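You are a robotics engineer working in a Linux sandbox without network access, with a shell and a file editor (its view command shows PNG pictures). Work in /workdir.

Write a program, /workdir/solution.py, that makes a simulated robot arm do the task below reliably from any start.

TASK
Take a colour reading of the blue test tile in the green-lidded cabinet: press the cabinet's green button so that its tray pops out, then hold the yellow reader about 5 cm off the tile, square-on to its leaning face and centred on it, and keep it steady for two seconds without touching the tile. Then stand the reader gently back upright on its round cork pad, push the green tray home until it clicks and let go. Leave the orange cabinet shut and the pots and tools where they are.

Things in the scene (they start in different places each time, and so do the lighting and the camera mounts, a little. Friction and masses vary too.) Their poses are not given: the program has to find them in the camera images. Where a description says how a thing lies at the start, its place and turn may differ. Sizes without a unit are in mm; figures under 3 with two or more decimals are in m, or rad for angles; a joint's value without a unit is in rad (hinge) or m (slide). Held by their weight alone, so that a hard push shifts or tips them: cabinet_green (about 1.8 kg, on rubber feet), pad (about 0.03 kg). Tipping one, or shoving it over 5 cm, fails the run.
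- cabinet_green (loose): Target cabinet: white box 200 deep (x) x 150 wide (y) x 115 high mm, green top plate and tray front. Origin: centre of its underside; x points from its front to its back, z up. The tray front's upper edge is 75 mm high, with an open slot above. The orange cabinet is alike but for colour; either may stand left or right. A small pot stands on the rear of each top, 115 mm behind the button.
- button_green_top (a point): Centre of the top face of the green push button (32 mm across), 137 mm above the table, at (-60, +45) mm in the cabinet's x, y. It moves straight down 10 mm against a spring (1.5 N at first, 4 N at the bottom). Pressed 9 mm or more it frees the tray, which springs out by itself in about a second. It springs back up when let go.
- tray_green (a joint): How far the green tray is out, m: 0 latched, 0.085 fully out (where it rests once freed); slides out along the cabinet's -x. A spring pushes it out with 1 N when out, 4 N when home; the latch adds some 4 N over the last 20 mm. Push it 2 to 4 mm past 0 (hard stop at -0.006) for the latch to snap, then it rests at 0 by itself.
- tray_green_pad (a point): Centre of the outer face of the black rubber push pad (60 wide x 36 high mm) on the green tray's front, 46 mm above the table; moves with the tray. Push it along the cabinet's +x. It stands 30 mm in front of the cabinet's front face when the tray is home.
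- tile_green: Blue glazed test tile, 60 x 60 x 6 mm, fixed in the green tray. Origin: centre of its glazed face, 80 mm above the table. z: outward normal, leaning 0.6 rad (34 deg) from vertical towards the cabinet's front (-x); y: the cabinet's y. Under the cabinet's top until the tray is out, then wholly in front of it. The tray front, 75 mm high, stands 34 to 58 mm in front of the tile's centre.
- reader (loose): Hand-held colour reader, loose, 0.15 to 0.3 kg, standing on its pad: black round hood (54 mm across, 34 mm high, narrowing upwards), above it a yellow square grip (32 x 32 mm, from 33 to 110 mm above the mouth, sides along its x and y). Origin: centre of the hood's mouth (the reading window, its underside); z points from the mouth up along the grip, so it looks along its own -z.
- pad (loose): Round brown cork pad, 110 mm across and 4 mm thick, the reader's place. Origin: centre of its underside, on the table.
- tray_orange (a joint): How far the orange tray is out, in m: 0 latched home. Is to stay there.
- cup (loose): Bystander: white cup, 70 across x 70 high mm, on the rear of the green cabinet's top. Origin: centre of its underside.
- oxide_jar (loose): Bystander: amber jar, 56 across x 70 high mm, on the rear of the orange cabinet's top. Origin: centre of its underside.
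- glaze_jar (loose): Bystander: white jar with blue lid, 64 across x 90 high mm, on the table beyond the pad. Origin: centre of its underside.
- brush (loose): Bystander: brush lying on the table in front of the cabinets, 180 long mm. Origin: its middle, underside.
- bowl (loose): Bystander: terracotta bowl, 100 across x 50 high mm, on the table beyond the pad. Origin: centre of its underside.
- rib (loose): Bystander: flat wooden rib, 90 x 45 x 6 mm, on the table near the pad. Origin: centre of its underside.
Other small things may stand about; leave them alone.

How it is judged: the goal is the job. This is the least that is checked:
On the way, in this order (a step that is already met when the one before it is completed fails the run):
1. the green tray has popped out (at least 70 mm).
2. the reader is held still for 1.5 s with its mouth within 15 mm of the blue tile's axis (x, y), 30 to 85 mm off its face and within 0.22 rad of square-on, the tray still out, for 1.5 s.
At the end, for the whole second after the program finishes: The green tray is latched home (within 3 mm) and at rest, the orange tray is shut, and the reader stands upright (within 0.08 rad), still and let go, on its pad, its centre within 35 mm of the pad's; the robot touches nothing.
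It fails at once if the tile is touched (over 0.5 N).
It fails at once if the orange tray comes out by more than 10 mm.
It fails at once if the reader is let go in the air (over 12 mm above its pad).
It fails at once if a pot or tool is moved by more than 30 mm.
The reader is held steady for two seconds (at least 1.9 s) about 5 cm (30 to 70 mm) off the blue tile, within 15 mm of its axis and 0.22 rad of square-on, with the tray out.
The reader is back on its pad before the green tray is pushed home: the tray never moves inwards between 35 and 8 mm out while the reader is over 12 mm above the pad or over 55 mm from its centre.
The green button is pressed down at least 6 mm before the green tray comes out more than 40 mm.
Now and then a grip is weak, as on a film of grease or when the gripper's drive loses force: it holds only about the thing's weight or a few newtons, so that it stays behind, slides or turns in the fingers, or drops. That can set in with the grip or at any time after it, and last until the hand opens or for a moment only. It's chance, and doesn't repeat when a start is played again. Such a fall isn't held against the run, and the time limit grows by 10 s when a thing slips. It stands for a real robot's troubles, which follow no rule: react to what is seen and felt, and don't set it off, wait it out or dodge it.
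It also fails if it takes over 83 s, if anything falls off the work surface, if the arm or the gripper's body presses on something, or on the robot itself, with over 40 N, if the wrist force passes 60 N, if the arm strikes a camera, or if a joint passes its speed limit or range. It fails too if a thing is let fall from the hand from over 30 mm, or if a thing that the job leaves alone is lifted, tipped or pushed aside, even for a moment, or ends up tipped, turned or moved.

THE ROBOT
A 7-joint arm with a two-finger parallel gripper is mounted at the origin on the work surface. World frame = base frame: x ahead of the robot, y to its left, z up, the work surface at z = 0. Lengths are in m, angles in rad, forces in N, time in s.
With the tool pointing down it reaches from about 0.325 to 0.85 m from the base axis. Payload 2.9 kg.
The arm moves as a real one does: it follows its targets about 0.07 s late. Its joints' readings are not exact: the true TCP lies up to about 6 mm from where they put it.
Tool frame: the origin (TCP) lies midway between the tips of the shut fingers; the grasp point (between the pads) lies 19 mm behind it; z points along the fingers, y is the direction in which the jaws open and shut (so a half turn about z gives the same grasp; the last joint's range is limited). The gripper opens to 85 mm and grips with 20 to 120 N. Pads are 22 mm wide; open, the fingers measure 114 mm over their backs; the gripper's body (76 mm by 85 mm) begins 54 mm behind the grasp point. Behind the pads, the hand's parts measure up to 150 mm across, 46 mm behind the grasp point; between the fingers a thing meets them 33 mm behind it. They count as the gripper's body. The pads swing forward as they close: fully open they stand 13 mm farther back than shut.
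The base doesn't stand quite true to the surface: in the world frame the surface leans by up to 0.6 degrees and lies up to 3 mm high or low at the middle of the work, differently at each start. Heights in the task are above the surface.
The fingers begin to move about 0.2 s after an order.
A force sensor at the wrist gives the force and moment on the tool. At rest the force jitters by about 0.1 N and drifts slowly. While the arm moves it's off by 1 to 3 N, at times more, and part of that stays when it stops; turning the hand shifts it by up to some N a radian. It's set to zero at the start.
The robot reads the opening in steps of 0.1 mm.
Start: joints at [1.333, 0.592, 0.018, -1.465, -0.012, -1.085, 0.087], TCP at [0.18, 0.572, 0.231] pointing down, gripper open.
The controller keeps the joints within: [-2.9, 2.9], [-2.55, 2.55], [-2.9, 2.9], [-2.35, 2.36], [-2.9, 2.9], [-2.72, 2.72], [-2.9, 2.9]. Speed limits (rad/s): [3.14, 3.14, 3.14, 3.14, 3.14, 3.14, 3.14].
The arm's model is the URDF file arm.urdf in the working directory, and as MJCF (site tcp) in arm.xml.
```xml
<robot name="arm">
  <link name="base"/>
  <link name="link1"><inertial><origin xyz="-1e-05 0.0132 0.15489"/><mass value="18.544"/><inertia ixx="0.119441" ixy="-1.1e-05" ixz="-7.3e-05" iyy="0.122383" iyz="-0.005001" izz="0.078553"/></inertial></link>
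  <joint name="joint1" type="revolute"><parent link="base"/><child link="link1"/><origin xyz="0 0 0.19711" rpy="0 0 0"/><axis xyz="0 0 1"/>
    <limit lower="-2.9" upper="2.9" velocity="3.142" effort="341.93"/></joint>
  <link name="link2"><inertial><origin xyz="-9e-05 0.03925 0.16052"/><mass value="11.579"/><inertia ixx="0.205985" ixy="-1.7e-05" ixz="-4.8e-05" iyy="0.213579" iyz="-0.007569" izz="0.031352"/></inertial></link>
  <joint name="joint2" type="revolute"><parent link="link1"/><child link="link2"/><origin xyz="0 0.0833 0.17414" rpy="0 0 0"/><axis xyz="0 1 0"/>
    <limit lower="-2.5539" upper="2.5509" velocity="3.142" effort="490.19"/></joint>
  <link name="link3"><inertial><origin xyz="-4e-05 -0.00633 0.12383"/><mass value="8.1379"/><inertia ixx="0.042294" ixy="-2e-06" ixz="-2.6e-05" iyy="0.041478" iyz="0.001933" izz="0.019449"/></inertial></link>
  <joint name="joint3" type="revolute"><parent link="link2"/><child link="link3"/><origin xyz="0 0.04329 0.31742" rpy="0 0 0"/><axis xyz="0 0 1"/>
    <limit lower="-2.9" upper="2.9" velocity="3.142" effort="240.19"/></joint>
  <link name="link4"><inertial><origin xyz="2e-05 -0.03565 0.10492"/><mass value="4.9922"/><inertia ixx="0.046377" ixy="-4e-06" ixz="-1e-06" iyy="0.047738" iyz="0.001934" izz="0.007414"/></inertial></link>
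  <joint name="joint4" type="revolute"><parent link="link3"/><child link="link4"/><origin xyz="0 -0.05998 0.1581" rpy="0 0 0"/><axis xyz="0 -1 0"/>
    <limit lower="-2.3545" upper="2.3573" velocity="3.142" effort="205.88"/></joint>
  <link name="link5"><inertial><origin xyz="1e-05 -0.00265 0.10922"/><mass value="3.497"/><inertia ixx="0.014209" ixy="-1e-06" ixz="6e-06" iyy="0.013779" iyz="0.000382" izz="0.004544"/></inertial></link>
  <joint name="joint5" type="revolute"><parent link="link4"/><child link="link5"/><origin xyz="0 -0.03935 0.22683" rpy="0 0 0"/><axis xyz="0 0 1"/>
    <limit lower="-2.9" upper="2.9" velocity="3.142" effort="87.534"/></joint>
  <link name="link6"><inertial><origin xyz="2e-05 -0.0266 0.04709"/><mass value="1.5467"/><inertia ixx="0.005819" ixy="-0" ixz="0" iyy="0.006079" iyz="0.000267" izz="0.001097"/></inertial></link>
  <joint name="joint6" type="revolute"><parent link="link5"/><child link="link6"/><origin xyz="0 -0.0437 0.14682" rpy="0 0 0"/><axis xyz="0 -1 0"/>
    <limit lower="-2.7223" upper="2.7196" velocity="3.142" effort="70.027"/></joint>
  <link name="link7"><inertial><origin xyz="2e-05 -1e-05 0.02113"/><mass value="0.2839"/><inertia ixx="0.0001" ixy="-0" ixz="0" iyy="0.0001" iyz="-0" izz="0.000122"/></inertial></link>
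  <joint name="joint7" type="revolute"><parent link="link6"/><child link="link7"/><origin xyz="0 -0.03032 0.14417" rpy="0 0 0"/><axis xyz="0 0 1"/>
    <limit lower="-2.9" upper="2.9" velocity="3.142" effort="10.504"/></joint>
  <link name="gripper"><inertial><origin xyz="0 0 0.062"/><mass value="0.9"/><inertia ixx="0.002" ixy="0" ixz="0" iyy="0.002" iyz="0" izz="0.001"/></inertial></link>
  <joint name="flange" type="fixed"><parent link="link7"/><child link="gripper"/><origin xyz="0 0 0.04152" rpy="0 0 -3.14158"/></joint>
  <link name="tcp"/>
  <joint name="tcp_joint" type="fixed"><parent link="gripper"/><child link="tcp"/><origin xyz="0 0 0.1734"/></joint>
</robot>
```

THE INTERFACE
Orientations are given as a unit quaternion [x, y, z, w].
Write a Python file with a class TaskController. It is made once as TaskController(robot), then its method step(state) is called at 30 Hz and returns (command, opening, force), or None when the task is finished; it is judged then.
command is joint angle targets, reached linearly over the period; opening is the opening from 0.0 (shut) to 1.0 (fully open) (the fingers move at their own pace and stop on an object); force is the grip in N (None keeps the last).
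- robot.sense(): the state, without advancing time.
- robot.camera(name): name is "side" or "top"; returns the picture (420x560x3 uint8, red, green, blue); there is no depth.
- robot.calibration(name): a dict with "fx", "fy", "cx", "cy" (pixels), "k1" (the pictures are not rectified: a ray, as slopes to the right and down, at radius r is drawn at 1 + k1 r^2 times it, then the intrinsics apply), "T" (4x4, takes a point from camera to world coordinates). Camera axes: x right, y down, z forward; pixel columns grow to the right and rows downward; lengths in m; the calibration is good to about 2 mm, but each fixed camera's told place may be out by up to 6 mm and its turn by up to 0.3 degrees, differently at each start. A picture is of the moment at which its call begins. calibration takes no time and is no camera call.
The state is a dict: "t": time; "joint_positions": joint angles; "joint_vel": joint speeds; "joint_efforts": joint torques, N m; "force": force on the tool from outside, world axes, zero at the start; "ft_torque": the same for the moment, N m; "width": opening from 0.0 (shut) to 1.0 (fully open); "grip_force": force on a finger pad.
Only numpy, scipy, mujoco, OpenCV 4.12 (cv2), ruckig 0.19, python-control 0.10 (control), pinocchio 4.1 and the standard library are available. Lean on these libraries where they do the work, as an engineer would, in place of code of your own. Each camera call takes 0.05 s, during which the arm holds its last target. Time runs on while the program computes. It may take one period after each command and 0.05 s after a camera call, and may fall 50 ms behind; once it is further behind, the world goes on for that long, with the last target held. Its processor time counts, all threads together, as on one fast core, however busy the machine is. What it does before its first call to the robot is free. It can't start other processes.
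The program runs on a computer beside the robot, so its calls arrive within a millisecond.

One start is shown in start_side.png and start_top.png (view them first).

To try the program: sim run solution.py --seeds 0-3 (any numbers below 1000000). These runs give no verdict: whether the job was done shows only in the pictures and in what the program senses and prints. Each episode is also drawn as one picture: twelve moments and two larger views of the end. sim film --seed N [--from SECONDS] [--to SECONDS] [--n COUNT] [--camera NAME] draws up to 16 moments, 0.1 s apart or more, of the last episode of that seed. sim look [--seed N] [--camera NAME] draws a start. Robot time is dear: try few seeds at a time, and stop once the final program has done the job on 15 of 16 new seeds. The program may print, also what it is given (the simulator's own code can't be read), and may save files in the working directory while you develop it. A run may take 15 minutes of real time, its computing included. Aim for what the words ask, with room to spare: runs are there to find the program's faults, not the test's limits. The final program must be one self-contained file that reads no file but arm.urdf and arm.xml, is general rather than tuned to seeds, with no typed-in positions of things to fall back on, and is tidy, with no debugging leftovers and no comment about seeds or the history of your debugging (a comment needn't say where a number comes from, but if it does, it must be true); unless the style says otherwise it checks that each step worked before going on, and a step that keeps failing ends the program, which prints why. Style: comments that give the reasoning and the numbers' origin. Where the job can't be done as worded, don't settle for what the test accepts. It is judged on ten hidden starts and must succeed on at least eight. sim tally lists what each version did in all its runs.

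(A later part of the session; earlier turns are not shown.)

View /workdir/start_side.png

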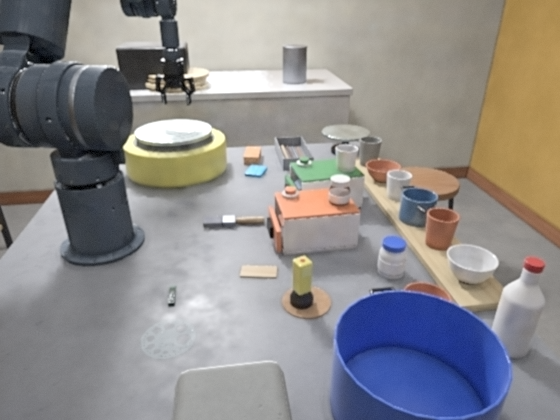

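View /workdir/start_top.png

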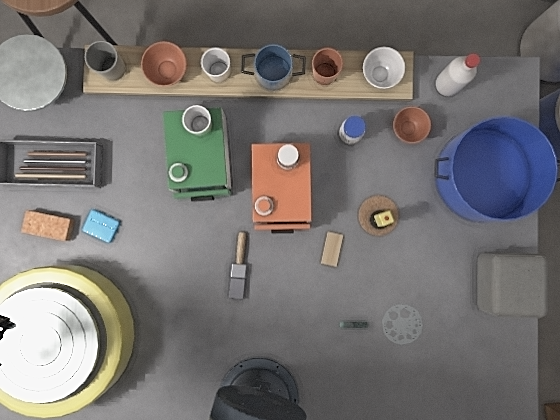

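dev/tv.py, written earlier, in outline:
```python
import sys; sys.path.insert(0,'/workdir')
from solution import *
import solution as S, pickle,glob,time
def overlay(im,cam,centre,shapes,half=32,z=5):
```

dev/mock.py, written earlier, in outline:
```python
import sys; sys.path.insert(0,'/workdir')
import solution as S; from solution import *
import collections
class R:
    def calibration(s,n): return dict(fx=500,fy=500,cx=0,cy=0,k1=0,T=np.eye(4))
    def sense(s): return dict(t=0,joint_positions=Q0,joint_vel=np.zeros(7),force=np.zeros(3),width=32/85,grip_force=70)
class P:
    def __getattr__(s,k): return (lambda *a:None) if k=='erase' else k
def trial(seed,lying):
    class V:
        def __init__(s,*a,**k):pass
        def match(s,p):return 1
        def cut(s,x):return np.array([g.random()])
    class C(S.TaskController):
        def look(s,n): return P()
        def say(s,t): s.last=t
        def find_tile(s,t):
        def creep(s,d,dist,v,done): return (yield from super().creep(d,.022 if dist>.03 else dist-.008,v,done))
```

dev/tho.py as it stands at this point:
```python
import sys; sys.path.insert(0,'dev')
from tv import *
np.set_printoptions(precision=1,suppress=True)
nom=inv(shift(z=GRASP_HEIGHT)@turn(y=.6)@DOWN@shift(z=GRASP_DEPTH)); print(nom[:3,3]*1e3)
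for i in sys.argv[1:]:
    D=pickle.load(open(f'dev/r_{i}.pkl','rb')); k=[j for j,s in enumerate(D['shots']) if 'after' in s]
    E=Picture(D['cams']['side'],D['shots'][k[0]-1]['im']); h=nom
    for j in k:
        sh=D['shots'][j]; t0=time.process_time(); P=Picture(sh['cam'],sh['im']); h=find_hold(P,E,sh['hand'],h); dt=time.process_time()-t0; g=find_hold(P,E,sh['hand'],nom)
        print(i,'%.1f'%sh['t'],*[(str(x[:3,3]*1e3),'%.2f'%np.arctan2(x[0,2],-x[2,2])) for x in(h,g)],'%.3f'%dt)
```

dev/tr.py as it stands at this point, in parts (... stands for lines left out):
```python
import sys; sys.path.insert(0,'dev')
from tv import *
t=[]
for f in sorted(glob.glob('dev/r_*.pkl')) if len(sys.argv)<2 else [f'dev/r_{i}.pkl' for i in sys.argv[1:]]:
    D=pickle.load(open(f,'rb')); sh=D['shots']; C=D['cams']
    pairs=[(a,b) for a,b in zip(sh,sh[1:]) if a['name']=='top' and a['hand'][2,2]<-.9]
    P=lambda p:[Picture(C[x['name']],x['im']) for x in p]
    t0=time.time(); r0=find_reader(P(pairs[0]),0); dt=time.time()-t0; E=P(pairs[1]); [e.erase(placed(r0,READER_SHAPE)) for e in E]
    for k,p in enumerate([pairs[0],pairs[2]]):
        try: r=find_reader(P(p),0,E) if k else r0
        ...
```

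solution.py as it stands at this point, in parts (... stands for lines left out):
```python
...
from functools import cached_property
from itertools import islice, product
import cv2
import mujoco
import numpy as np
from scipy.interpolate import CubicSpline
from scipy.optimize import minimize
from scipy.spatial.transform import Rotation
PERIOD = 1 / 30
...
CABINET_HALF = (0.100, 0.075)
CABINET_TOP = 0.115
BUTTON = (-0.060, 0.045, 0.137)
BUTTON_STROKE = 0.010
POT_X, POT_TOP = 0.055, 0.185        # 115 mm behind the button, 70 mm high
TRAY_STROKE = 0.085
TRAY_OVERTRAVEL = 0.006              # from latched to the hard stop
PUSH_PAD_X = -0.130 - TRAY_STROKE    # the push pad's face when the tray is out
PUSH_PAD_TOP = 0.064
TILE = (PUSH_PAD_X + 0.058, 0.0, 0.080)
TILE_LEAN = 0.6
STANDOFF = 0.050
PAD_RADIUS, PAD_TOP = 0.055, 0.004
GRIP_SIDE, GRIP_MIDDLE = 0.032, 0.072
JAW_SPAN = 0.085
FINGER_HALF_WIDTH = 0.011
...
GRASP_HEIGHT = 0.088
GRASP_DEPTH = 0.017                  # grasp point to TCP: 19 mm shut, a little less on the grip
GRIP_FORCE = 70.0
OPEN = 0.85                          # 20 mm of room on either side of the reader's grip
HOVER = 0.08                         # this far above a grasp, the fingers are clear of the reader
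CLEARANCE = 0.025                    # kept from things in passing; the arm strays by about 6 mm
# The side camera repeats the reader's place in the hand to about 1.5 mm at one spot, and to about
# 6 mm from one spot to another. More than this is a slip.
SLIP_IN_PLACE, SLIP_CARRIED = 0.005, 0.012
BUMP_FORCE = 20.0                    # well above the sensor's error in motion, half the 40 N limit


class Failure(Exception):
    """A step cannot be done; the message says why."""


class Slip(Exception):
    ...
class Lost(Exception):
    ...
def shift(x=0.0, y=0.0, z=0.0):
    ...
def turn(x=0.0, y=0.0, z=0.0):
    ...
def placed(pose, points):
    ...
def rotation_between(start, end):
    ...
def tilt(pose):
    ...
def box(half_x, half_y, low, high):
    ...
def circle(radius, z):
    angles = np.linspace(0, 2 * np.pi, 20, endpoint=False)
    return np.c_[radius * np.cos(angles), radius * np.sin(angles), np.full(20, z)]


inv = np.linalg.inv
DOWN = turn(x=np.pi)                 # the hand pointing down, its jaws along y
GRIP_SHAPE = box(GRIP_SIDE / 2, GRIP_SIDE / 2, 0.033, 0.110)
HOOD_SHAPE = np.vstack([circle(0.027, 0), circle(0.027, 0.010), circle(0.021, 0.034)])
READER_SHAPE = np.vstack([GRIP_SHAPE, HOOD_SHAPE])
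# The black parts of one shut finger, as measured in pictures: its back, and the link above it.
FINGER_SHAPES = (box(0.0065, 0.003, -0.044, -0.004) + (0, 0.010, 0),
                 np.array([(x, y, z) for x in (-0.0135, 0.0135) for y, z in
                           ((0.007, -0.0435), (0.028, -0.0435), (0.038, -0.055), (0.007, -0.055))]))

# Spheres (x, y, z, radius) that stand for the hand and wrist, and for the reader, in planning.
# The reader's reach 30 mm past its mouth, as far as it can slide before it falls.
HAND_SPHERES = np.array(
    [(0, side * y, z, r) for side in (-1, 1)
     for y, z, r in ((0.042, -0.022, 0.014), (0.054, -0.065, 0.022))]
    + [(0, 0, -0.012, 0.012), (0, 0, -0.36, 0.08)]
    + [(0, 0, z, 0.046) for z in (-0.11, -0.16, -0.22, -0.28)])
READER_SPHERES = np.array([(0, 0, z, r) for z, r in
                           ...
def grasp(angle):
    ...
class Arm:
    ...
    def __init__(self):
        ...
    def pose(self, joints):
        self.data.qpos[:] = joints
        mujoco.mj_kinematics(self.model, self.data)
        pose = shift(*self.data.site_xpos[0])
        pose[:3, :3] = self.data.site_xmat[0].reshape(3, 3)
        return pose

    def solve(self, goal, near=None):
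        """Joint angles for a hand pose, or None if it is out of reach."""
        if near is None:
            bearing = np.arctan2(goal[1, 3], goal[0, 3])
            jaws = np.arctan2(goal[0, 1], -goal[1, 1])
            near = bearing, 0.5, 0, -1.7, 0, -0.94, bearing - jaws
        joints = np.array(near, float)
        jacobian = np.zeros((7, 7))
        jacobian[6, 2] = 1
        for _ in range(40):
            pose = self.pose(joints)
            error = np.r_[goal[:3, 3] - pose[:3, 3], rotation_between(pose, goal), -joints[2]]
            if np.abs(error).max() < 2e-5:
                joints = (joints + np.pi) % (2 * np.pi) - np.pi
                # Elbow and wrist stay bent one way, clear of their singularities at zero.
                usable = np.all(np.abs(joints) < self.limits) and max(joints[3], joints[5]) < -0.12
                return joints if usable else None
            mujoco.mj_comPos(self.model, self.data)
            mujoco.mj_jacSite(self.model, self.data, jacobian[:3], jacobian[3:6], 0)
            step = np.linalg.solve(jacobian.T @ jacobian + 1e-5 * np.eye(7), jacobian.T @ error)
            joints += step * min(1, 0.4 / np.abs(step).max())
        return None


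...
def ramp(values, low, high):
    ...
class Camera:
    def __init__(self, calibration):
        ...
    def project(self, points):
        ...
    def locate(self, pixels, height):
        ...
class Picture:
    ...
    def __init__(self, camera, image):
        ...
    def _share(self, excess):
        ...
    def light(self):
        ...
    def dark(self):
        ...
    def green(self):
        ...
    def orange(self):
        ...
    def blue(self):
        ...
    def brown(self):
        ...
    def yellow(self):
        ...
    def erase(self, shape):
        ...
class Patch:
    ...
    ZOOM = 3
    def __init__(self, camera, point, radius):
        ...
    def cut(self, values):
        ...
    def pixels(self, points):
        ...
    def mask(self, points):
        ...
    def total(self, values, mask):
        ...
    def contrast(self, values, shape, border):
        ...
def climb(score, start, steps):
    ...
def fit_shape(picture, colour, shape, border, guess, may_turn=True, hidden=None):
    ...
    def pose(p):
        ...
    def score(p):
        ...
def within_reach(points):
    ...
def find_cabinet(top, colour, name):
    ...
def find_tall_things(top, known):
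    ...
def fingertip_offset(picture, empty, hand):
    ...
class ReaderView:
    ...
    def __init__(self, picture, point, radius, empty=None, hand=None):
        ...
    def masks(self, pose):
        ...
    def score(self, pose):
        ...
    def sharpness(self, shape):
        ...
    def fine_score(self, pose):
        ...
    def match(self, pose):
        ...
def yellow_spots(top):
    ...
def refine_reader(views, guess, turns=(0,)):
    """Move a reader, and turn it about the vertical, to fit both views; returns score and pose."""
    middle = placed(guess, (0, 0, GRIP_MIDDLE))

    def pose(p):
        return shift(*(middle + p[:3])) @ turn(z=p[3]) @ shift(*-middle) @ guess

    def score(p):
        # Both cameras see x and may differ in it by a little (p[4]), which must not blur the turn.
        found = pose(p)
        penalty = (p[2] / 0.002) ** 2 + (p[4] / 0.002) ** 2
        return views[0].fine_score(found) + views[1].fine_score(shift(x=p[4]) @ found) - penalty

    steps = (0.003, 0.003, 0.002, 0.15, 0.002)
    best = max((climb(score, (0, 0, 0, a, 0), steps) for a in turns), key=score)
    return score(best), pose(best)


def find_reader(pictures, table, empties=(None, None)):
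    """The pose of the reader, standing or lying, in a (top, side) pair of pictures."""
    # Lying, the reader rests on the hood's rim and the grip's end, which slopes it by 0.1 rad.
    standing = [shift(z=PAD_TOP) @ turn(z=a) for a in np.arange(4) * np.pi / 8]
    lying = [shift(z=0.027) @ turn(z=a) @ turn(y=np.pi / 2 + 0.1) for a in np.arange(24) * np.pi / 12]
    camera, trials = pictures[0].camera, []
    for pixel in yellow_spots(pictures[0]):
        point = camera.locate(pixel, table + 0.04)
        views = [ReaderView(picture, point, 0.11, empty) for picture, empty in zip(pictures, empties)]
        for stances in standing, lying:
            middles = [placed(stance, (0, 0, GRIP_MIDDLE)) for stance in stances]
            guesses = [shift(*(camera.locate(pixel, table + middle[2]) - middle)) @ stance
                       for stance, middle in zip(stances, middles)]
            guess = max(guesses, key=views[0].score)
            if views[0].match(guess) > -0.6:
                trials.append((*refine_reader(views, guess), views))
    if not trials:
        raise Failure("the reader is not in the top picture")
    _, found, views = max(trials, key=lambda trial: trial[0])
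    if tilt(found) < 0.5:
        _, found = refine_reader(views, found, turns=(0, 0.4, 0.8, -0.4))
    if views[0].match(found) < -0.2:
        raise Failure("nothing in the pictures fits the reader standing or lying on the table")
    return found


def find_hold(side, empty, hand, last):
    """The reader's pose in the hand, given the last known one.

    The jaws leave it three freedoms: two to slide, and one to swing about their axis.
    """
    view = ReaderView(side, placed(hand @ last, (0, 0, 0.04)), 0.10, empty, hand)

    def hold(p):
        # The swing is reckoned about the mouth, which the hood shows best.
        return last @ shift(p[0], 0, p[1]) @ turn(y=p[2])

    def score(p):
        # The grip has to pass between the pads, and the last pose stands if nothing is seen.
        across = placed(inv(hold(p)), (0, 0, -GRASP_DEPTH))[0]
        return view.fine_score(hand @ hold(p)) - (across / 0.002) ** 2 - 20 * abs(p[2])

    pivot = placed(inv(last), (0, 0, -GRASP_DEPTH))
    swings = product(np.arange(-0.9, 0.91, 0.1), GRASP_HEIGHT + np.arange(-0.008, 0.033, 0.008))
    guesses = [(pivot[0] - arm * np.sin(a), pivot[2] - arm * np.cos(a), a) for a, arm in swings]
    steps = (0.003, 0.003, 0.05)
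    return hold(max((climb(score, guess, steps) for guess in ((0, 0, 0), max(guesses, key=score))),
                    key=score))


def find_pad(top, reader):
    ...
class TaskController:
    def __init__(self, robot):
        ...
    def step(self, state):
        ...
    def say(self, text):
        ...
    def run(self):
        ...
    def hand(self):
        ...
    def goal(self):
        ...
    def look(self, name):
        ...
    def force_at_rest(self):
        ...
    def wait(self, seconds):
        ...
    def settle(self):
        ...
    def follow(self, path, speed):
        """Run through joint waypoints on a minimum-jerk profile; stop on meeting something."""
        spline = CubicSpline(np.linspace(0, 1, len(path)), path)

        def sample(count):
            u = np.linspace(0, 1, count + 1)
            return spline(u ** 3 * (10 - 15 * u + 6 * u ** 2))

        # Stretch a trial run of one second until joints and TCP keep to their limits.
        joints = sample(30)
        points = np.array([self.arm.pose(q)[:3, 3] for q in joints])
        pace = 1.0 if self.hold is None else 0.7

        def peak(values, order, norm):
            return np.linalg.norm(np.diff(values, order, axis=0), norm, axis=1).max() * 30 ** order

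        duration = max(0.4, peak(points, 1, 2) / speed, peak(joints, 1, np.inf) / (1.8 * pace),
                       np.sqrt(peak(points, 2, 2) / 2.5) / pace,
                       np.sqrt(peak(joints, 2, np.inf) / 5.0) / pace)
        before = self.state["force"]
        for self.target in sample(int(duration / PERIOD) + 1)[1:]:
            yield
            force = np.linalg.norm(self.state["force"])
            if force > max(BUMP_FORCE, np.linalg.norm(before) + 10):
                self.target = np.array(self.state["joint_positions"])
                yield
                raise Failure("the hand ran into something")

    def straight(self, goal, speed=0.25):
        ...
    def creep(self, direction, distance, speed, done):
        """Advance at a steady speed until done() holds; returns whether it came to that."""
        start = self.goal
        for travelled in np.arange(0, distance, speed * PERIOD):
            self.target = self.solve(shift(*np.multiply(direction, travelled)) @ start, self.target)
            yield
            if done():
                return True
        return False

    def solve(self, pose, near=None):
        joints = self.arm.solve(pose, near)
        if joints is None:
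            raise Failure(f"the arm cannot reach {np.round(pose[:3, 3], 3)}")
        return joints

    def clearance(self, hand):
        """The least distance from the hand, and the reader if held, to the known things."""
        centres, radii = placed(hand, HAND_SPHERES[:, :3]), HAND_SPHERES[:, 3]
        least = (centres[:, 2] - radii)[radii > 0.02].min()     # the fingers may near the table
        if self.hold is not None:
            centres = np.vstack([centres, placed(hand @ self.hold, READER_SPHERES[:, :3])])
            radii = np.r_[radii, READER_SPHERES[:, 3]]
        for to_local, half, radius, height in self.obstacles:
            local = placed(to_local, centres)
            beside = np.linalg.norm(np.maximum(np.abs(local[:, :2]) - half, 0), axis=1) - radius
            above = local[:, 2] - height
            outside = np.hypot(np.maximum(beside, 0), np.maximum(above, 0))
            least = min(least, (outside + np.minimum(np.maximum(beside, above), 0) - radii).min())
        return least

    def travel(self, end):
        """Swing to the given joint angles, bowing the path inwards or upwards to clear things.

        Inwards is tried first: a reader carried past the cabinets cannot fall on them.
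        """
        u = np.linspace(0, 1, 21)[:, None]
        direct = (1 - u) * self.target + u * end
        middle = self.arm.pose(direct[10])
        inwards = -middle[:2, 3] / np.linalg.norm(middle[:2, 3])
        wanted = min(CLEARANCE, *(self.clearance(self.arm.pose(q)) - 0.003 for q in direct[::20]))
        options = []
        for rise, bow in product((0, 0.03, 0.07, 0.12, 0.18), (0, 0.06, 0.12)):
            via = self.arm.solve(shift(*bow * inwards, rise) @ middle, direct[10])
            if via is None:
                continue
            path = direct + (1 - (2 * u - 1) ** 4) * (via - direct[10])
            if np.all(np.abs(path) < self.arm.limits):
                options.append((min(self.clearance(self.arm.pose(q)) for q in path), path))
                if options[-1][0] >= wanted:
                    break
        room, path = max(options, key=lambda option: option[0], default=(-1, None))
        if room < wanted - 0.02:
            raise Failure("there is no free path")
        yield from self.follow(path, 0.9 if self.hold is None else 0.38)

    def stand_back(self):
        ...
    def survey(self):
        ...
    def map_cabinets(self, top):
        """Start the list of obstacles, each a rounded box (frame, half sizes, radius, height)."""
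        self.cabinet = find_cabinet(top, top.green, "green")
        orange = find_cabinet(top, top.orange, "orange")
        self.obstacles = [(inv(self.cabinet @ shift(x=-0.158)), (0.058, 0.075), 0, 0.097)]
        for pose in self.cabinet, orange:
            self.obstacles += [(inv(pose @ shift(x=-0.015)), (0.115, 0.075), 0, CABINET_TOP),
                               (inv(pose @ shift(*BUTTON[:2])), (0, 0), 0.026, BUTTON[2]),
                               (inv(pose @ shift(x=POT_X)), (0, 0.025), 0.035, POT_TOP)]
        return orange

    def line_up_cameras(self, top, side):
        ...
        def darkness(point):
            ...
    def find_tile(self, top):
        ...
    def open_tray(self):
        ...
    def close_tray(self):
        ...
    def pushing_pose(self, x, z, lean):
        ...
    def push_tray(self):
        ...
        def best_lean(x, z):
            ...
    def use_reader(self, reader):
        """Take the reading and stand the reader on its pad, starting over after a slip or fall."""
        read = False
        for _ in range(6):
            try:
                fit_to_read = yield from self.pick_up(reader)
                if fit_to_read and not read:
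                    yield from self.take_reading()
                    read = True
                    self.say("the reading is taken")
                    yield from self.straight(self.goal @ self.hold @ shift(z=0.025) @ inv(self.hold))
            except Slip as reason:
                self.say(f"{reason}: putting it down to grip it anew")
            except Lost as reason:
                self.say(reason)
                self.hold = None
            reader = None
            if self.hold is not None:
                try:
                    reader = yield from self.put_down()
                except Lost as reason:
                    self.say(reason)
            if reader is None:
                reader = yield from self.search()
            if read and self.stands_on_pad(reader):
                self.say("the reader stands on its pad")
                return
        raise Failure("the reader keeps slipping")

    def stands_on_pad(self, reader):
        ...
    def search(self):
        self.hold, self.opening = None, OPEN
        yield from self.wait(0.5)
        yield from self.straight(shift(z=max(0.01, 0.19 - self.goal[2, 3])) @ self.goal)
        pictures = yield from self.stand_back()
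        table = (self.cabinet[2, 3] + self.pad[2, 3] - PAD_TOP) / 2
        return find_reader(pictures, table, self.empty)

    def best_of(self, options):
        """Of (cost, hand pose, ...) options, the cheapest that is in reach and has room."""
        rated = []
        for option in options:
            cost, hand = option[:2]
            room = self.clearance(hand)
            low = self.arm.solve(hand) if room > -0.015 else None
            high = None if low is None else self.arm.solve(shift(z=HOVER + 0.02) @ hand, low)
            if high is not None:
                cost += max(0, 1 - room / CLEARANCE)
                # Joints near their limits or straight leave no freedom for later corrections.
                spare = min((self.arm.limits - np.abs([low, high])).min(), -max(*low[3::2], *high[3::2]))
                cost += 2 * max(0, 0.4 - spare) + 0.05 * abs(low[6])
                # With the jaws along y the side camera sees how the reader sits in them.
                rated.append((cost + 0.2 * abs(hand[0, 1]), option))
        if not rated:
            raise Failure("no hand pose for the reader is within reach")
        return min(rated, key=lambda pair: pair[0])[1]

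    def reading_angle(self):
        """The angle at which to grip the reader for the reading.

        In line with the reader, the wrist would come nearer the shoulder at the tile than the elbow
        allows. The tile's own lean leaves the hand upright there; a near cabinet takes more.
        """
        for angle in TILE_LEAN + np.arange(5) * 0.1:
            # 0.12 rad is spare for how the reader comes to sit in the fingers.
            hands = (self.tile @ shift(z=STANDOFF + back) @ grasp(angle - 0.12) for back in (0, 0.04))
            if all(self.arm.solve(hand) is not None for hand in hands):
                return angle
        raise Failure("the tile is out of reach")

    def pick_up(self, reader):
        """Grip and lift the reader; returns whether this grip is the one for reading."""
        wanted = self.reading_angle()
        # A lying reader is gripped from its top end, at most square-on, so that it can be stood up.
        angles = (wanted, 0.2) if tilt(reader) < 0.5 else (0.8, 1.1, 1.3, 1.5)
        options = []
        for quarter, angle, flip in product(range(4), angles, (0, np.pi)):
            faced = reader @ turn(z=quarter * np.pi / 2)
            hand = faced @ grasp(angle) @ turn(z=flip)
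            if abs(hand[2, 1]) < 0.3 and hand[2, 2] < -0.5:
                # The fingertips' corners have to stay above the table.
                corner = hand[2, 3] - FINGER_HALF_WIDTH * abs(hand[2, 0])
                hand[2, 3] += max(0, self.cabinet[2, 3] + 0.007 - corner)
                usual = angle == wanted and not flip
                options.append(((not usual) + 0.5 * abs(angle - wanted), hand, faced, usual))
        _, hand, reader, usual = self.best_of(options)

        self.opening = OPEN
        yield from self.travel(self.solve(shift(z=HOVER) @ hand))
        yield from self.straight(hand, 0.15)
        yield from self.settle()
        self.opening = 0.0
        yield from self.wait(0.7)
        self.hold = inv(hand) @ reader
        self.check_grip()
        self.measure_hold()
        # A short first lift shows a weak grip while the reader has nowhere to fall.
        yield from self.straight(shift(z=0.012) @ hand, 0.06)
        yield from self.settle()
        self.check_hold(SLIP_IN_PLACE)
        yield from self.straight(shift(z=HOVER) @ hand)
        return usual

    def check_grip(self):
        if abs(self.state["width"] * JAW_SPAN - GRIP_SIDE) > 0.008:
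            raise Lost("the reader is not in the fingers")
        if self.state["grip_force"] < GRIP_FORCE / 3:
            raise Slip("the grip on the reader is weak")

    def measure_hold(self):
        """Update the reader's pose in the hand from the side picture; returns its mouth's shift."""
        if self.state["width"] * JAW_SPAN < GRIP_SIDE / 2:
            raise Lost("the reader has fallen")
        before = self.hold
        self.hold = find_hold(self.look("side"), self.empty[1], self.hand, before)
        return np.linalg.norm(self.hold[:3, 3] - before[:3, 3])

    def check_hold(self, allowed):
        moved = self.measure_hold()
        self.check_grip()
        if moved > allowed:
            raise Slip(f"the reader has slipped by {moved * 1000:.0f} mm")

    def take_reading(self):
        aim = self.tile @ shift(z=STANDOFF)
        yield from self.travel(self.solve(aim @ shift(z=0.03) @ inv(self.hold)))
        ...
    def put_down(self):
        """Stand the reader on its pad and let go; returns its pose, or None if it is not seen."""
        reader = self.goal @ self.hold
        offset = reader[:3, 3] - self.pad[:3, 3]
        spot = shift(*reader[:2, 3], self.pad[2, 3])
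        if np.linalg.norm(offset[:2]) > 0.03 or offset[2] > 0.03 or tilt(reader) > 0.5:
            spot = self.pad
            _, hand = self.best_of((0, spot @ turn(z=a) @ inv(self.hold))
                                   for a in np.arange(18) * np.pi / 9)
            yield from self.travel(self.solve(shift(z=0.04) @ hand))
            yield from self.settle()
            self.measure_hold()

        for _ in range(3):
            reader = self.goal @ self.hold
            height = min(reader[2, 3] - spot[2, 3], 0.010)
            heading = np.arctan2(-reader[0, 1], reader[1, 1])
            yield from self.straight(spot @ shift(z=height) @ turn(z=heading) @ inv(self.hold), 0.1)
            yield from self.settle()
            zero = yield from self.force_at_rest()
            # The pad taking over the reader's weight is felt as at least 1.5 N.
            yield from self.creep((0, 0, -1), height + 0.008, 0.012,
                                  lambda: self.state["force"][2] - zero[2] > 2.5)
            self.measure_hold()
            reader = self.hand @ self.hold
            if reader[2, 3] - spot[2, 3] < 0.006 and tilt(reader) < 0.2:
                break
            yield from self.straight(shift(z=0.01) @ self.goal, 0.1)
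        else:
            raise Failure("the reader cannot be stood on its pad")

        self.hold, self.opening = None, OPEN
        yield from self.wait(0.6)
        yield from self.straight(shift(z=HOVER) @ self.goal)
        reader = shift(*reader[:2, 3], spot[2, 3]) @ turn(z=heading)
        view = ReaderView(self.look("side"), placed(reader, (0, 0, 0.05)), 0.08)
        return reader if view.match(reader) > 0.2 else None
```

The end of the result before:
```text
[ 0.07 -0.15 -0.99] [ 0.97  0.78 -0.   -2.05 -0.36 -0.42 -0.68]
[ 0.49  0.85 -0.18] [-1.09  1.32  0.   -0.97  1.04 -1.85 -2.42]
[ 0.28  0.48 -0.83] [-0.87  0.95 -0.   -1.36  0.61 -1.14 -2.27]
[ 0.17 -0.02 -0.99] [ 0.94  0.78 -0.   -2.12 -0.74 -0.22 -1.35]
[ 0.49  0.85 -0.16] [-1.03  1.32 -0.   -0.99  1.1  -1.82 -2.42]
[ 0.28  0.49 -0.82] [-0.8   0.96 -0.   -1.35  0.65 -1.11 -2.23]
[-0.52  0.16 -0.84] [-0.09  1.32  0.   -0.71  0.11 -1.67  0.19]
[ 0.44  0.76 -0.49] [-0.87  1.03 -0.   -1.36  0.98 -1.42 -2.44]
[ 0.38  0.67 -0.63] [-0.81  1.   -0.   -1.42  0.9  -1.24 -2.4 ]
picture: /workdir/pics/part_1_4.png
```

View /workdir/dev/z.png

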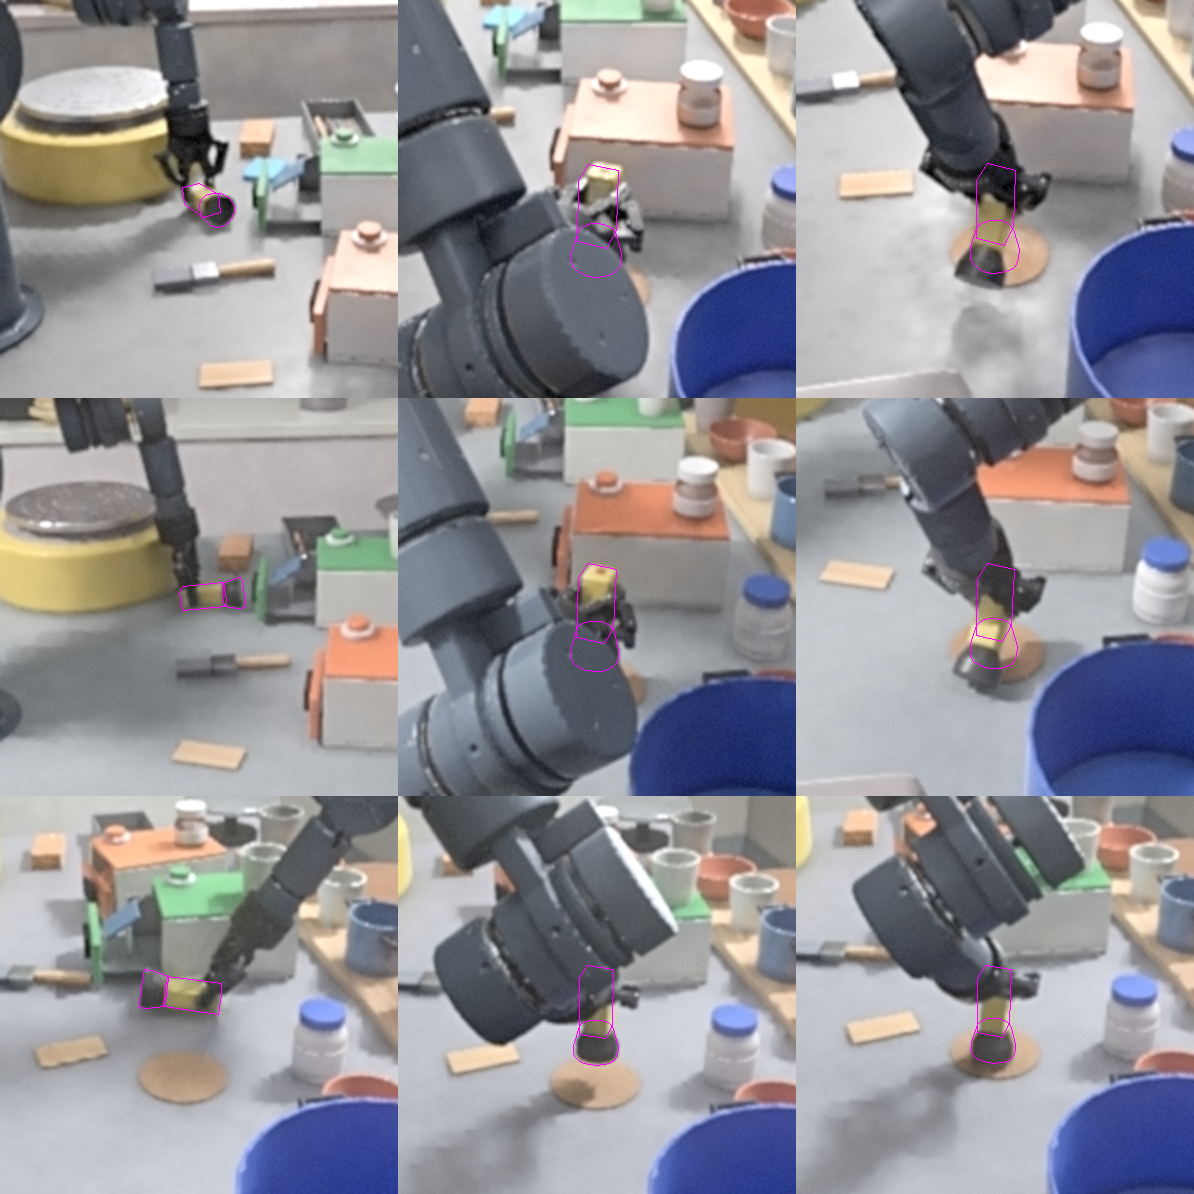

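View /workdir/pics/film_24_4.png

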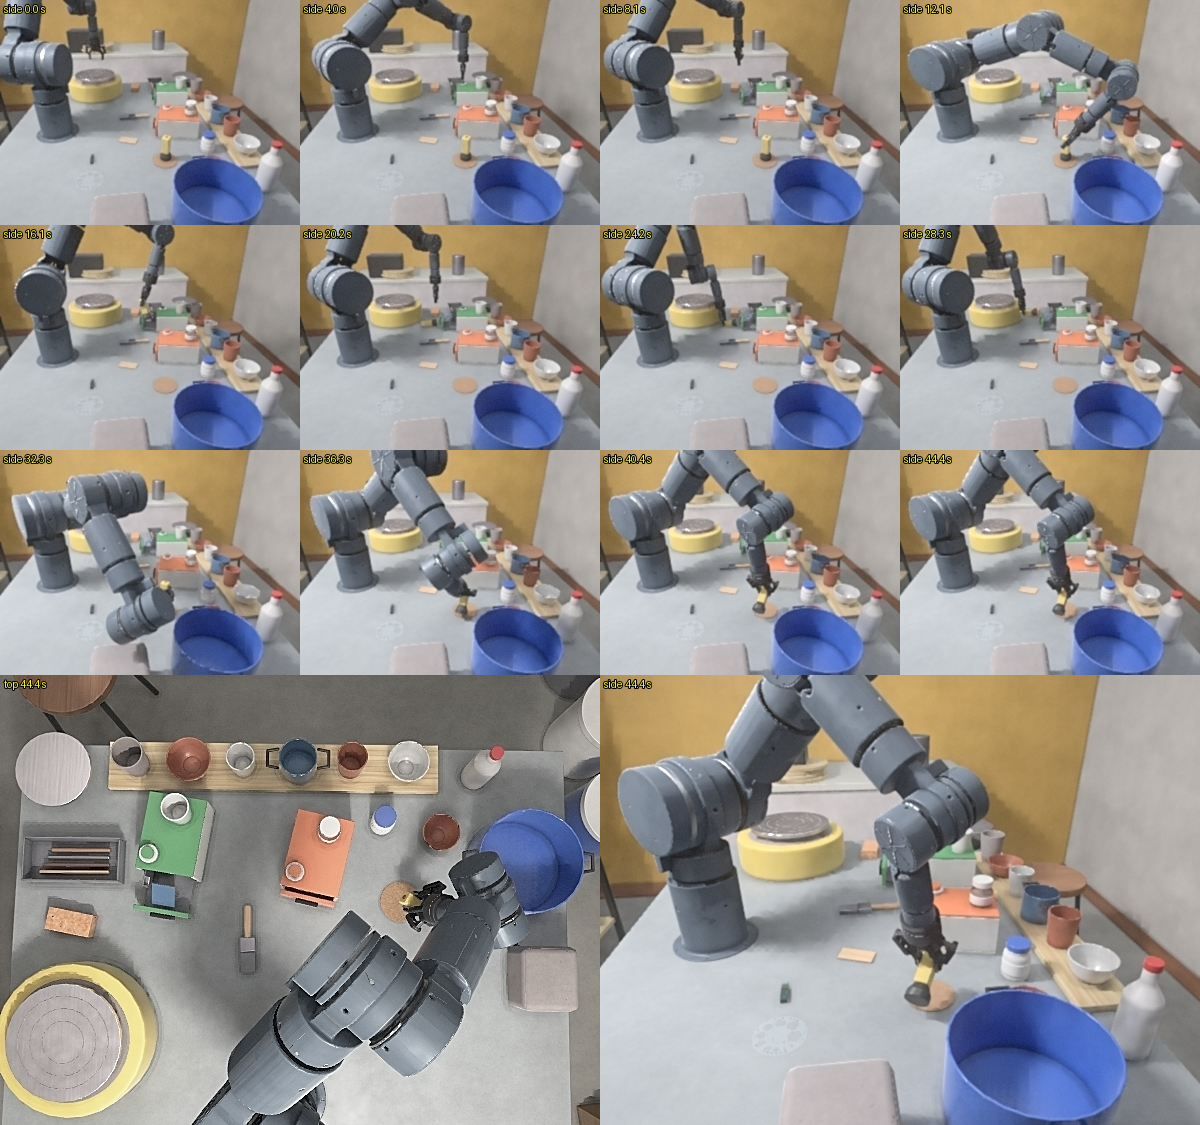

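```bash
cd /workdir; python3 - <<'E'
s=open('/workdir/solution.py').read()
def rep(a,b):
    global s
    assert s.count(a)==1,a
    s=s.replace(a,b)
rep('''    + [(0, 0, -0.012, 0.012), (0, 0, -0.36, 0.08)]
    + [(0, 0, z, 0.046) for z in (-0.11, -0.16, -0.22, -0.28)])
''','''    + [(0, 0, -0.012, 0.012)] + [(0, 0, z, 0.046) for z in (-0.11, -0.16, -0.22, -0.28)])
WRIST_SPHERES = np.array([(0, -0.025, 0, 0.068), (0, 0.045, 0, 0.068)])     # in link 6's frame
''')
rep('''    def solve(self, goal, near=None):
        """Joint''','''    def spheres(self, joints, hold):
        """Centres and radii of spheres covering the wrist, the hand and, if held, the reader."""
        hand, link = self.pose(joints), self.data.body("link6")
        wrist = shift(*link.xpos)
        wrist[:3, :3] = link.xmat.reshape(3, 3)
        parts = [(wrist, WRIST_SPHERES), (hand, HAND_SPHERES)]
        if hold is not None:
            parts.append((hand @ hold, READER_SPHERES))
        return (np.vstack([placed(pose, spheres[:, :3]) for pose, spheres in parts]),
                np.hstack([spheres[:, 3] for _, spheres in parts]))

    def solve(self, goal, near=None):
        """Joint''')
a=s.index('    def clearance'); b=s.index('        for to_local, half')
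s=s[:a]+'''    def clearance(self, joints, hold):
        """The least distance from the wrist, the hand and a held reader to the known things."""
        centres, radii = self.arm.spheres(joints, hold)
        least = (centres[:, 2] - radii)[radii > 0.04].min()     # fingers and reader near the table
'''+s[b:]
rep("*(self.clearance(self.arm.pose(q)) - 0.003 for q in direct[::20]))","*(self.clearance(q, self.hold) - 0.003 for q in direct[::20]))")
rep("min(self.clearance(self.arm.pose(q)) for q in path)","min(self.clearance(q, self.hold) for q in path)")
rep('''        self.obstacles = [(inv(self.cabinet @ shift(x=-0.158)), (0.058, 0.075), 0, 0.097)]
''','''        self.obstacles = [(np.eye(4), (0, 0), 0.15, 0.5),       # the robot's own column
                          (inv(self.cabinet @ shift(x=-0.158)), (0.058, 0.075), 0, 0.097)]  # open tray
''')
a=s.index('    def best_of'); b=s.index('    def reading_angle')
s=s[:a]+'''    def awkwardness(self, hand, hold=None):
        """How ill a hand pose suits taking or leaving the reader; infinite if it is impossible."""
        low = self.arm.solve(hand)
        high = None if low is None else self.arm.solve(shift(z=HOVER + 0.02) @ hand, low)
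        if high is None:
            return np.inf
        room = self.clearance(low, hold)
        if room < -0.015:                   # the spheres and boxes are generous by about this much
            return np.inf
        # Joints near their limits or straight leave no freedom for later corrections.
        joints = np.array([low, high])
        spare = min((self.arm.limits - np.abs(joints)).min(), -joints[:, (3, 5)].max())
        # With the jaws along y the side camera sees how the reader sits in them.
        return (max(0, 1 - room / CLEARANCE) + 2 * max(0, 0.4 - spare) + 0.05 * abs(low[6])
                + 0.5 * hand[0, 1] ** 2)

    def best_setting(self, hold):
        """The least awkwardness, and its hand pose, for standing the reader on its pad."""
        hands = (self.pad @ turn(z=a) @ inv(hold) for a in np.arange(18) * np.pi / 9)
        return min(((self.awkwardness(hand, hold), hand) for hand in hands), key=lambda pair: pair[0])

'''+s[b:]
a=s.index('    def pick_up'); b=s.index('        self.opening = OPEN\n        yield from self.travel(self.solve(shift(z=HOVER)')
s=s[:a]+'''    def choose_grasp(self, reader):
        """The hand's pose, the reader's pose in it, and whether that grip is the one for reading."""
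        wanted = self.reading_angle()
        # A lying reader is gripped from its top end, at most square-on, so that it can be stood up.
        angles = (wanted, 0.2) if tilt(reader) < 0.5 else (0.8, 1.1, 1.3, 1.4, 1.5)
        options = []
        for quarter, angle, flip in product(range(4), angles, (0, np.pi)):
            faced = reader @ turn(z=quarter * np.pi / 2)
            hand = faced @ grasp(angle) @ turn(z=flip)
            if abs(hand[2, 1]) > 0.3 or hand[2, 2] > -0.5:
                continue
            # The fingertips' corners have to stay above the table.
            corner = hand[2, 3] - FINGER_HALF_WIDTH * abs(hand[2, 0])
            hand[2, 3] += max(0, self.cabinet[2, 3] + 0.007 - corner)
            hold, for_reading = inv(hand) @ faced, angle == wanted and not flip
            cost = self.awkwardness(hand)
            if not for_reading:
                cost += 2 + 0.5 * abs(angle - wanted)
                if tilt(reader) > 0.5 and cost < np.inf:
                    cost += self.best_setting(hold)[0]
            options.append((cost, hand, hold, for_reading))
        cost, *choice = min(options, key=lambda option: option[0])
        if cost == np.inf:
            raise Failure("the reader lies where the hand cannot take it")
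        return choice

    def pick_up(self, reader):
        """Grip and lift the reader; returns whether this grip is the one for reading."""
        hand, hold, for_reading = self.choose_grasp(reader)
'''+s[b:]
a=s.index('        self.hold = inv(hand) @ reader\n'); b=s.index('    def measure_hold')
s=s[:a]+'''        self.hold = hold
        self.measure_hold()
        # A short first lift shows a weak grip while the reader has nowhere to fall.
        yield from self.straight(shift(z=0.012) @ hand, 0.06)
        yield from self.settle()
        if tilt(reader) < 0.5:
            self.check_hold(SLIP_IN_PLACE, least_force=0.9 * GRIP_FORCE)
        yield from self.straight(shift(z=HOVER) @ hand)
        return for_reading

    def check_held(self):
        if self.hold is not None and self.state["width"] * JAW_SPAN < 0.75 * GRIP_SIDE:
            raise Lost("the reader is not in the fingers")

'''+s[b:]
rep('''        if self.state["width"] * JAW_SPAN < GRIP_SIDE / 2:
            raise Lost("the reader has fallen")
''','''        self.check_held()
''')
rep('''    def check_hold(self, allowed):
        moved = self.measure_hold()
        self.check_grip()
''','''    def check_hold(self, allowed, least_force=GRIP_FORCE / 3):
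        moved = self.measure_hold()
        if self.state["grip_force"] < least_force:
            raise Slip("the grip on the reader is weak")
''')
rep('''            _, hand = self.best_of((0, spot @ turn(z=a) @ inv(self.hold))
                                   for a in np.arange(18) * np.pi / 9)
''','''            cost, hand = self.best_setting(self.hold)
            if cost == np.inf:
                raise Failure("the reader cannot be brought upright as it is held")
''')
rep('''        spline = CubicSpline''','''        self.check_held()
        spline = CubicSpline''')
rep('''            yield
            if done():''','''            yield
            self.check_held()
            if done():''')
rep('''            except Lost as reason:
                self.say(reason)
                self.hold = None
''','''            except Lost as reason:
                self.say(reason)
                self.hold = None
''')
# find_hold: observability and hidden reader
rep('''        return view.fine_score(hand @ hold(p)) - (across / 0.002) ** 2 - 20 * abs(p[2])
''','''        return view.fine_score(hand @ hold(p)) - (across / 0.002) ** 2 - doubt * abs(p[2])
''')
rep('''
    def hold(p):''','''    # A swing towards the camera hardly shows, and then takes more evidence to be believed.
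    sight = hand[:3, 3] - side.camera.position
    doubt = 20 / max(abs(sight @ hand[:3, 1]) / np.linalg.norm(sight), 0.1) ** 3

    def hold(p):''')
rep('''        # The grip has to pass between the pads, and the last pose stands if nothing is seen.
''','''        # The grip has to pass between the pads.
''')
rep('''    return hold(max((climb(score, guess, steps) for guess in ((0, 0, 0), max(guesses, key=score))),
                    key=score))
''','''    starts = (0, 0, 0), max(guesses, key=score)
    best = hold(max((climb(score, start, steps) for start in starts), key=score))
    return best if view.match(hand @ best) > 0 else last
''')
rep('''    """The reader's pose in the hand, given the last known one.
''','''    """The reader's pose in the hand, or the last known one if the reader is hidden.
''')
rep('''                trials.append((*refine_reader(views, guess), views))
''','''                pose = refine_reader(views, guess)
                # The side view may be blocked, so it counts for little against a pose.
                trials.append((views[0].match(pose) + max(views[1].match(pose), -0.2), pose, views))
''')
rep("        _, found = refine_reader(","        found = refine_reader(")
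rep("to fit both views; returns score and pose.","to fit both views.")
rep('''    best = max((climb(score, (0, 0, 0, a, 0), steps) for a in turns), key=score)
    return score(best), pose(best)''','''    return pose(max((climb(score, (0, 0, 0, a, 0), steps) for a in turns), key=score))''')
open('/workdir/solution.py','w').write(s)
E
OMP_NUM_THREADS=1 python3 dev/mock.py 200 0; OMP_NUM_THREADS=1 python3 dev/mock.py 100 1 | cut -c1-60 | tail -30
python3 - <<'E'
import sys; sys.path.insert(0,'dev')
from tv import *
t=[]; arm=Arm()
for i,ts in((40645,(27.7,31.2)),(38754,(28,22.4))):
    D=pickle.load(open(f'dev/r_{i}.pkl','rb')); H=[s for s in D['shots'] if 'after' in s]
    for tt in ts:
        sh=min(H,key=lambda s:abs(s['t']-tt)); im=sh['im'][...,::-1].copy(); c=sh['cam']
        for p,r in zip(*arm.spheres(sh['state']['joint_positions'],sh['hold'])): cv2.circle(im,tuple(c.project(p).astype(int)),int(r*425/((p-c.position)@c.axes[:,2])),(255,0,255))
        t.append(im)
cv2.imwrite('dev/z.png',grid(t,2))
for f in sorted(glob.glob('dev/r_*.pkl')):
    D=pickle.load(open(f,'rb')); k=[j for j,s in enumerate(D['shots']) if 'after' in s]; E=Picture(D['cams']['side'],D['shots'][k[0]-1]['im']); o=[]
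    E.erase(placed(D['shots'][k[0]]['hand']@D['shots'][k[0]]['hold'],READER_SHAPE))
    for j in k[:4]+k[-4:]:
        sh=D['shots'][j]; P=Picture(sh['cam'],sh['im']); h=find_hold(P,E,sh['hand'],sh['hold']); r=sh['hand']@h
        o.append('%.2f/%.0f'%(ReaderView(P,placed(r,(0,0,.04)),.1,E,sh['hand']).match(r),1e3*np.linalg.norm((h-sh['hold'])[:3,3])))
    print(f,*o)
E
```

View /workdir/dev/z.png

```text
200 of 200 tmax 36.26666666666717 vmax 1.8047800278301585
2 giving up: the reader lies where the hand cannot take it 1
6 giving up: the reader lies where the hand cannot take it 1
12 giving up: the reader lies where the hand cannot take it 
18 giving up: the reader lies where the hand cannot take it 
19 giving up: the reader lies where the hand cannot take it 
23 giving up: the reader lies where the hand cannot take it 
27 giving up: the reader lies where the hand cannot take it 
28 giving up: the reader lies where the hand cannot take it 
39 giving up: the reader lies where the hand cannot take it 
63 giving up: the reader lies where the hand cannot take it 
67 giving up: the reader lies where the hand cannot take it 
70 giving up: the reader lies where the hand cannot take it 
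73 giving up: the reader lies where the hand cannot take it 
84 giving up: the reader lies where the hand cannot take it 
95 giving up: the reader lies where the hand cannot take it 
99 giving up: the reader lies where the hand cannot take it 
84 of 100 tmax 59.099999999999206 vmax 1.8050585127012677
dev/r_38754.pkl 0.12/2 0.11/0 0.28/5 0.22/5 0.06/0 0.07/0 0.10/4 0.20/1
dev/r_40645.pkl 0.26/7 0.25/1 0.20/1 0.18/1 -0.42/0 0.20/11 -0.95/0 0.27/111
dev/r_40725.pkl 0.32/3 0.30/1 0.07/5 0.17/1 0.17/0 0.17/0 0.35/3 0.34/1
dev/r_40752.pkl -0.04/0 -0.04/0 0.11/3 0.17/1 -0.30/0 0.10/11 -0.56/0 0.07/20
dev/r_40789.pkl 0.13/2 0.15/1 0.18/2 0.15/1 0.14/0 0.13/0 0.13/0 0.25/30
dev/r_41003.pkl 0.24/4 0.20/3 0.19/2 0.18/1 0.19/2 0.18/2 0.37/1 0.37/2
dev/r_41542.pkl 0.28/6 0.14/3 0.12/6 0.12/5 0.12/0 0.12/0 0.24/3 0.27/2
dev/r_44539.pkl 0.33/2 0.33/2 0.28/28 0.33/5 0.14/0 0.14/0 0.26/3 0.34/4
```

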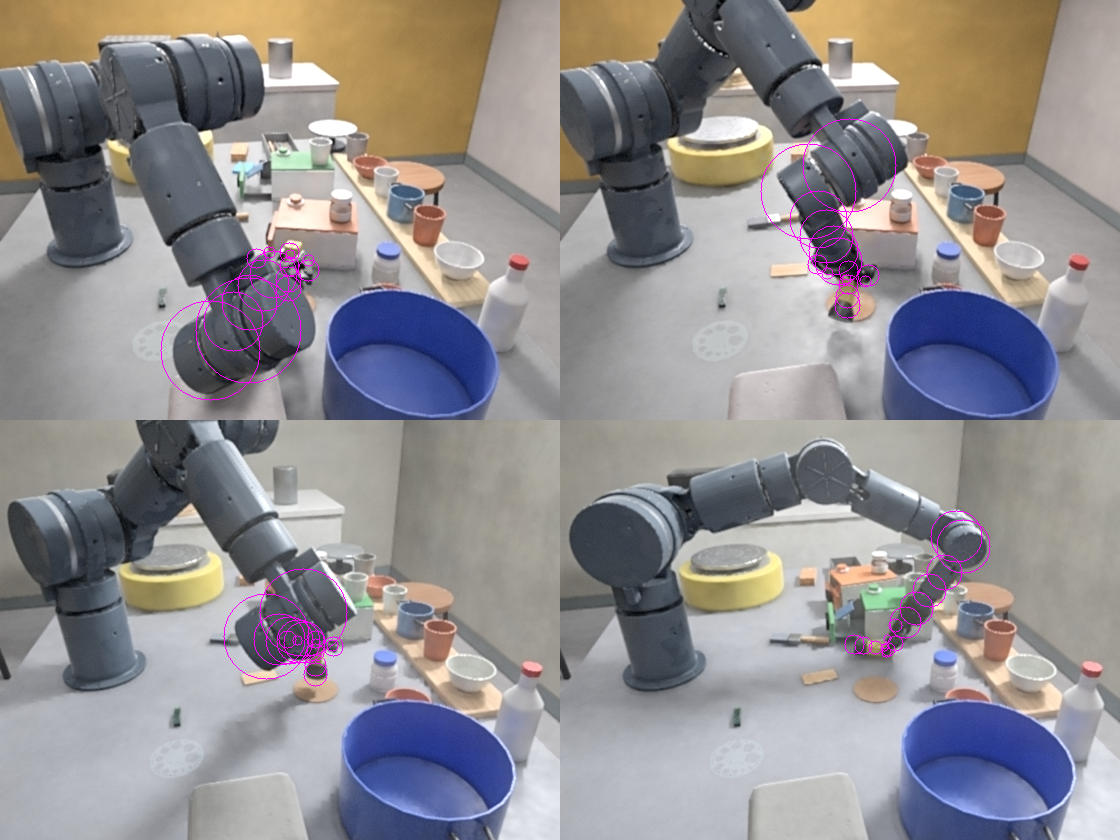

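```bash
cd /workdir; python3 - <<'E'
s=open('/workdir/solution.py').read()
def rep(a,b):
    global s
    assert s.count(a)==1,a
    s=s.replace(a,b)
rep("np.array([(0, -0.025, 0, 0.068), (0, 0.045, 0, 0.068)])     # in link 6's frame","np.array([(0, y, 0, 0.06) for y in (-0.03, 0.025, 0.08)])     # in link 6's frame")
rep("    return best if view.match(hand @ best) > 0 else last\n","    return best if view.match(hand @ best) > SEEN else None\n")
rep("or the last known one if the reader is hidden.","given the last known one; None if the reader is hidden.")
rep('''        before = self.hold
        self.hold = find_hold(self.look("side"), self.empty[1], self.hand, before)
        return np.linalg.norm(self.hold[:3, 3] - before[:3, 3])
''','''        found = find_hold(self.look("side"), self.empty[1], self.hand, self.hold)
        if found is None:
            self.say("the reader is hidden from the side camera; going by where it last was")
            return 0.0
        moved = np.linalg.norm(found[:3, 3] - self.hold[:3, 3])
        self.hold = found
        return moved
''')
rep("views[0].match(found) < -0.2","views[0].match(found) < SEEN")
rep("max(views[1].match(pose), -0.2)","max(views[1].match(pose), SEEN)")
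rep("view.match(reader) > 0.2","view.match(reader) > SEEN")
rep('''BUMP_FORCE =''','''SEEN = -0.2                          # a reader in view matches by 0 to 0.5, a hidden one by under -0.3
BUMP_FORCE =''')
open('/workdir/solution.py','w').write(s)
E
python3 - <<'E'
import sys; sys.path.insert(0,'dev')
from tv import *; import mock
c=TaskController(mock.R())
for f in sorted(glob.glob('dev/r_*.pkl')):
    D=pickle.load(open(f,'rb')); c.obstacles=D['obst']+[(np.eye(4),(0,0),.15,.5)]
    for pad in (D['pad'],shift(.38,-.42,.004)):
        c.pad=pad; o=[]
        for a in(1.1,1.5):
            for fl in(0,np.pi):
                t0=time.time(); k,h=c.best_setting(inv(grasp(a)@turn(z=fl))); o.append('%.1f %s'%(k,placed(h,(0,0,-.36)).round(2)))
        print(pad[:2,3].round(2),*o,'%.2f'%(time.time()-t0))
print(D['cams']['top'].locate([[478,255],[478,315]],.06))
E
```

```text
[ 0.54 -0.22] 0.2 [ 0.25 -0.32  0.25] 0.5 [ 0.39 -0.48  0.25] 0.1 [ 0.22 -0.34  0.12] 1.0 [ 0.28 -0.44  0.12] 0.02
[ 0.38 -0.42] 0.0 [ 0.07 -0.42  0.25] 0.4 [ 0.15 -0.62  0.25] 0.0 [ 0.04 -0.42  0.12] 0.5 [ 0.12 -0.64  0.12] 0.03
[ 0.48 -0.33] 0.1 [ 0.2  -0.44  0.25] 0.4 [ 0.25 -0.53  0.25] 0.1 [ 0.16 -0.45  0.12] 0.5 [ 0.31 -0.63  0.12] 0.02
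[ 0.38 -0.42] 0.0 [ 0.07 -0.42  0.25] 0.4 [ 0.15 -0.62  0.25] 0.0 [ 0.04 -0.42  0.12] 0.5 [ 0.12 -0.64  0.12] 0.02
[ 0.49 -0.3 ] 0.1 [ 0.21 -0.41  0.25] 0.5 [ 0.34 -0.57  0.25] 0.1 [ 0.17 -0.42  0.11] 0.7 [ 0.32 -0.6   0.11] 0.02
[ 0.38 -0.42] 0.0 [ 0.07 -0.42  0.25] 0.4 [ 0.15 -0.62  0.25] 0.0 [ 0.04 -0.42  0.12] 0.5 [ 0.12 -0.64  0.12] 0.02
[ 0.52 -0.3 ] 0.1 [ 0.23 -0.41  0.25] 0.4 [ 0.28 -0.5   0.25] 0.1 [ 0.2  -0.42  0.12] 0.7 [ 0.26 -0.52  0.12] 0.03
[ 0.38 -0.42] 0.0 [ 0.07 -0.42  0.25] 0.4 [ 0.15 -0.62  0.25] 0.0 [ 0.04 -0.42  0.12] 0.5 [ 0.12 -0.64  0.12] 0.02
[ 0.5 -0.3] 0.1 [ 0.21 -0.41  0.24] 0.5 [ 0.35 -0.57  0.24] 0.1 [ 0.18 -0.42  0.11] 0.5 [ 0.33 -0.6   0.11] 0.02
[ 0.38 -0.42] 0.0 [ 0.07 -0.42  0.25] 0.4 [ 0.15 -0.62  0.25] 0.0 [ 0.04 -0.42  0.12] 0.5 [ 0.12 -0.64  0.12] 0.02
[ 0.49 -0.3 ] 0.1 [ 0.21 -0.4   0.25] 0.5 [ 0.34 -0.56  0.25] 0.1 [ 0.17 -0.41  0.12] 0.8 [ 0.23 -0.52  0.12] 0.02
[ 0.38 -0.42] 0.0 [ 0.07 -0.42  0.25] 0.4 [ 0.15 -0.62  0.25] 0.0 [ 0.04 -0.42  0.12] 0.5 [ 0.12 -0.64  0.12] 0.02
[ 0.41 -0.27] 0.0 [ 0.71 -0.27  0.25] 0.8 [ 0.25 -0.53  0.25] 0.1 [ 0.08 -0.39  0.12] 0.9 [ 0.23 -0.57  0.12] 0.02
[ 0.38 -0.42] 0.0 [ 0.07 -0.42  0.25] 0.4 [ 0.15 -0.62  0.25] 0.0 [ 0.04 -0.42  0.12] 0.5 [ 0.12 -0.64  0.12] 0.02
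[ 0.39 -0.34] 0.0 [ 0.7  -0.34  0.26] 0.6 [ 0.16 -0.54  0.26] 0.1 [ 0.07 -0.46  0.12] 0.6 [ 0.33 -0.68  0.12] 0.02
[ 0.38 -0.42] 0.0 [ 0.07 -0.42  0.25] 0.4 [ 0.15 -0.62  0.25] 0.0 [ 0.04 -0.42  0.12] 0.5 [ 0.12 -0.64  0.12] 0.02
[[ 0.42723077 -0.58258995  0.06      ]
 [ 0.27121947 -0.58114536  0.06      ]]
```

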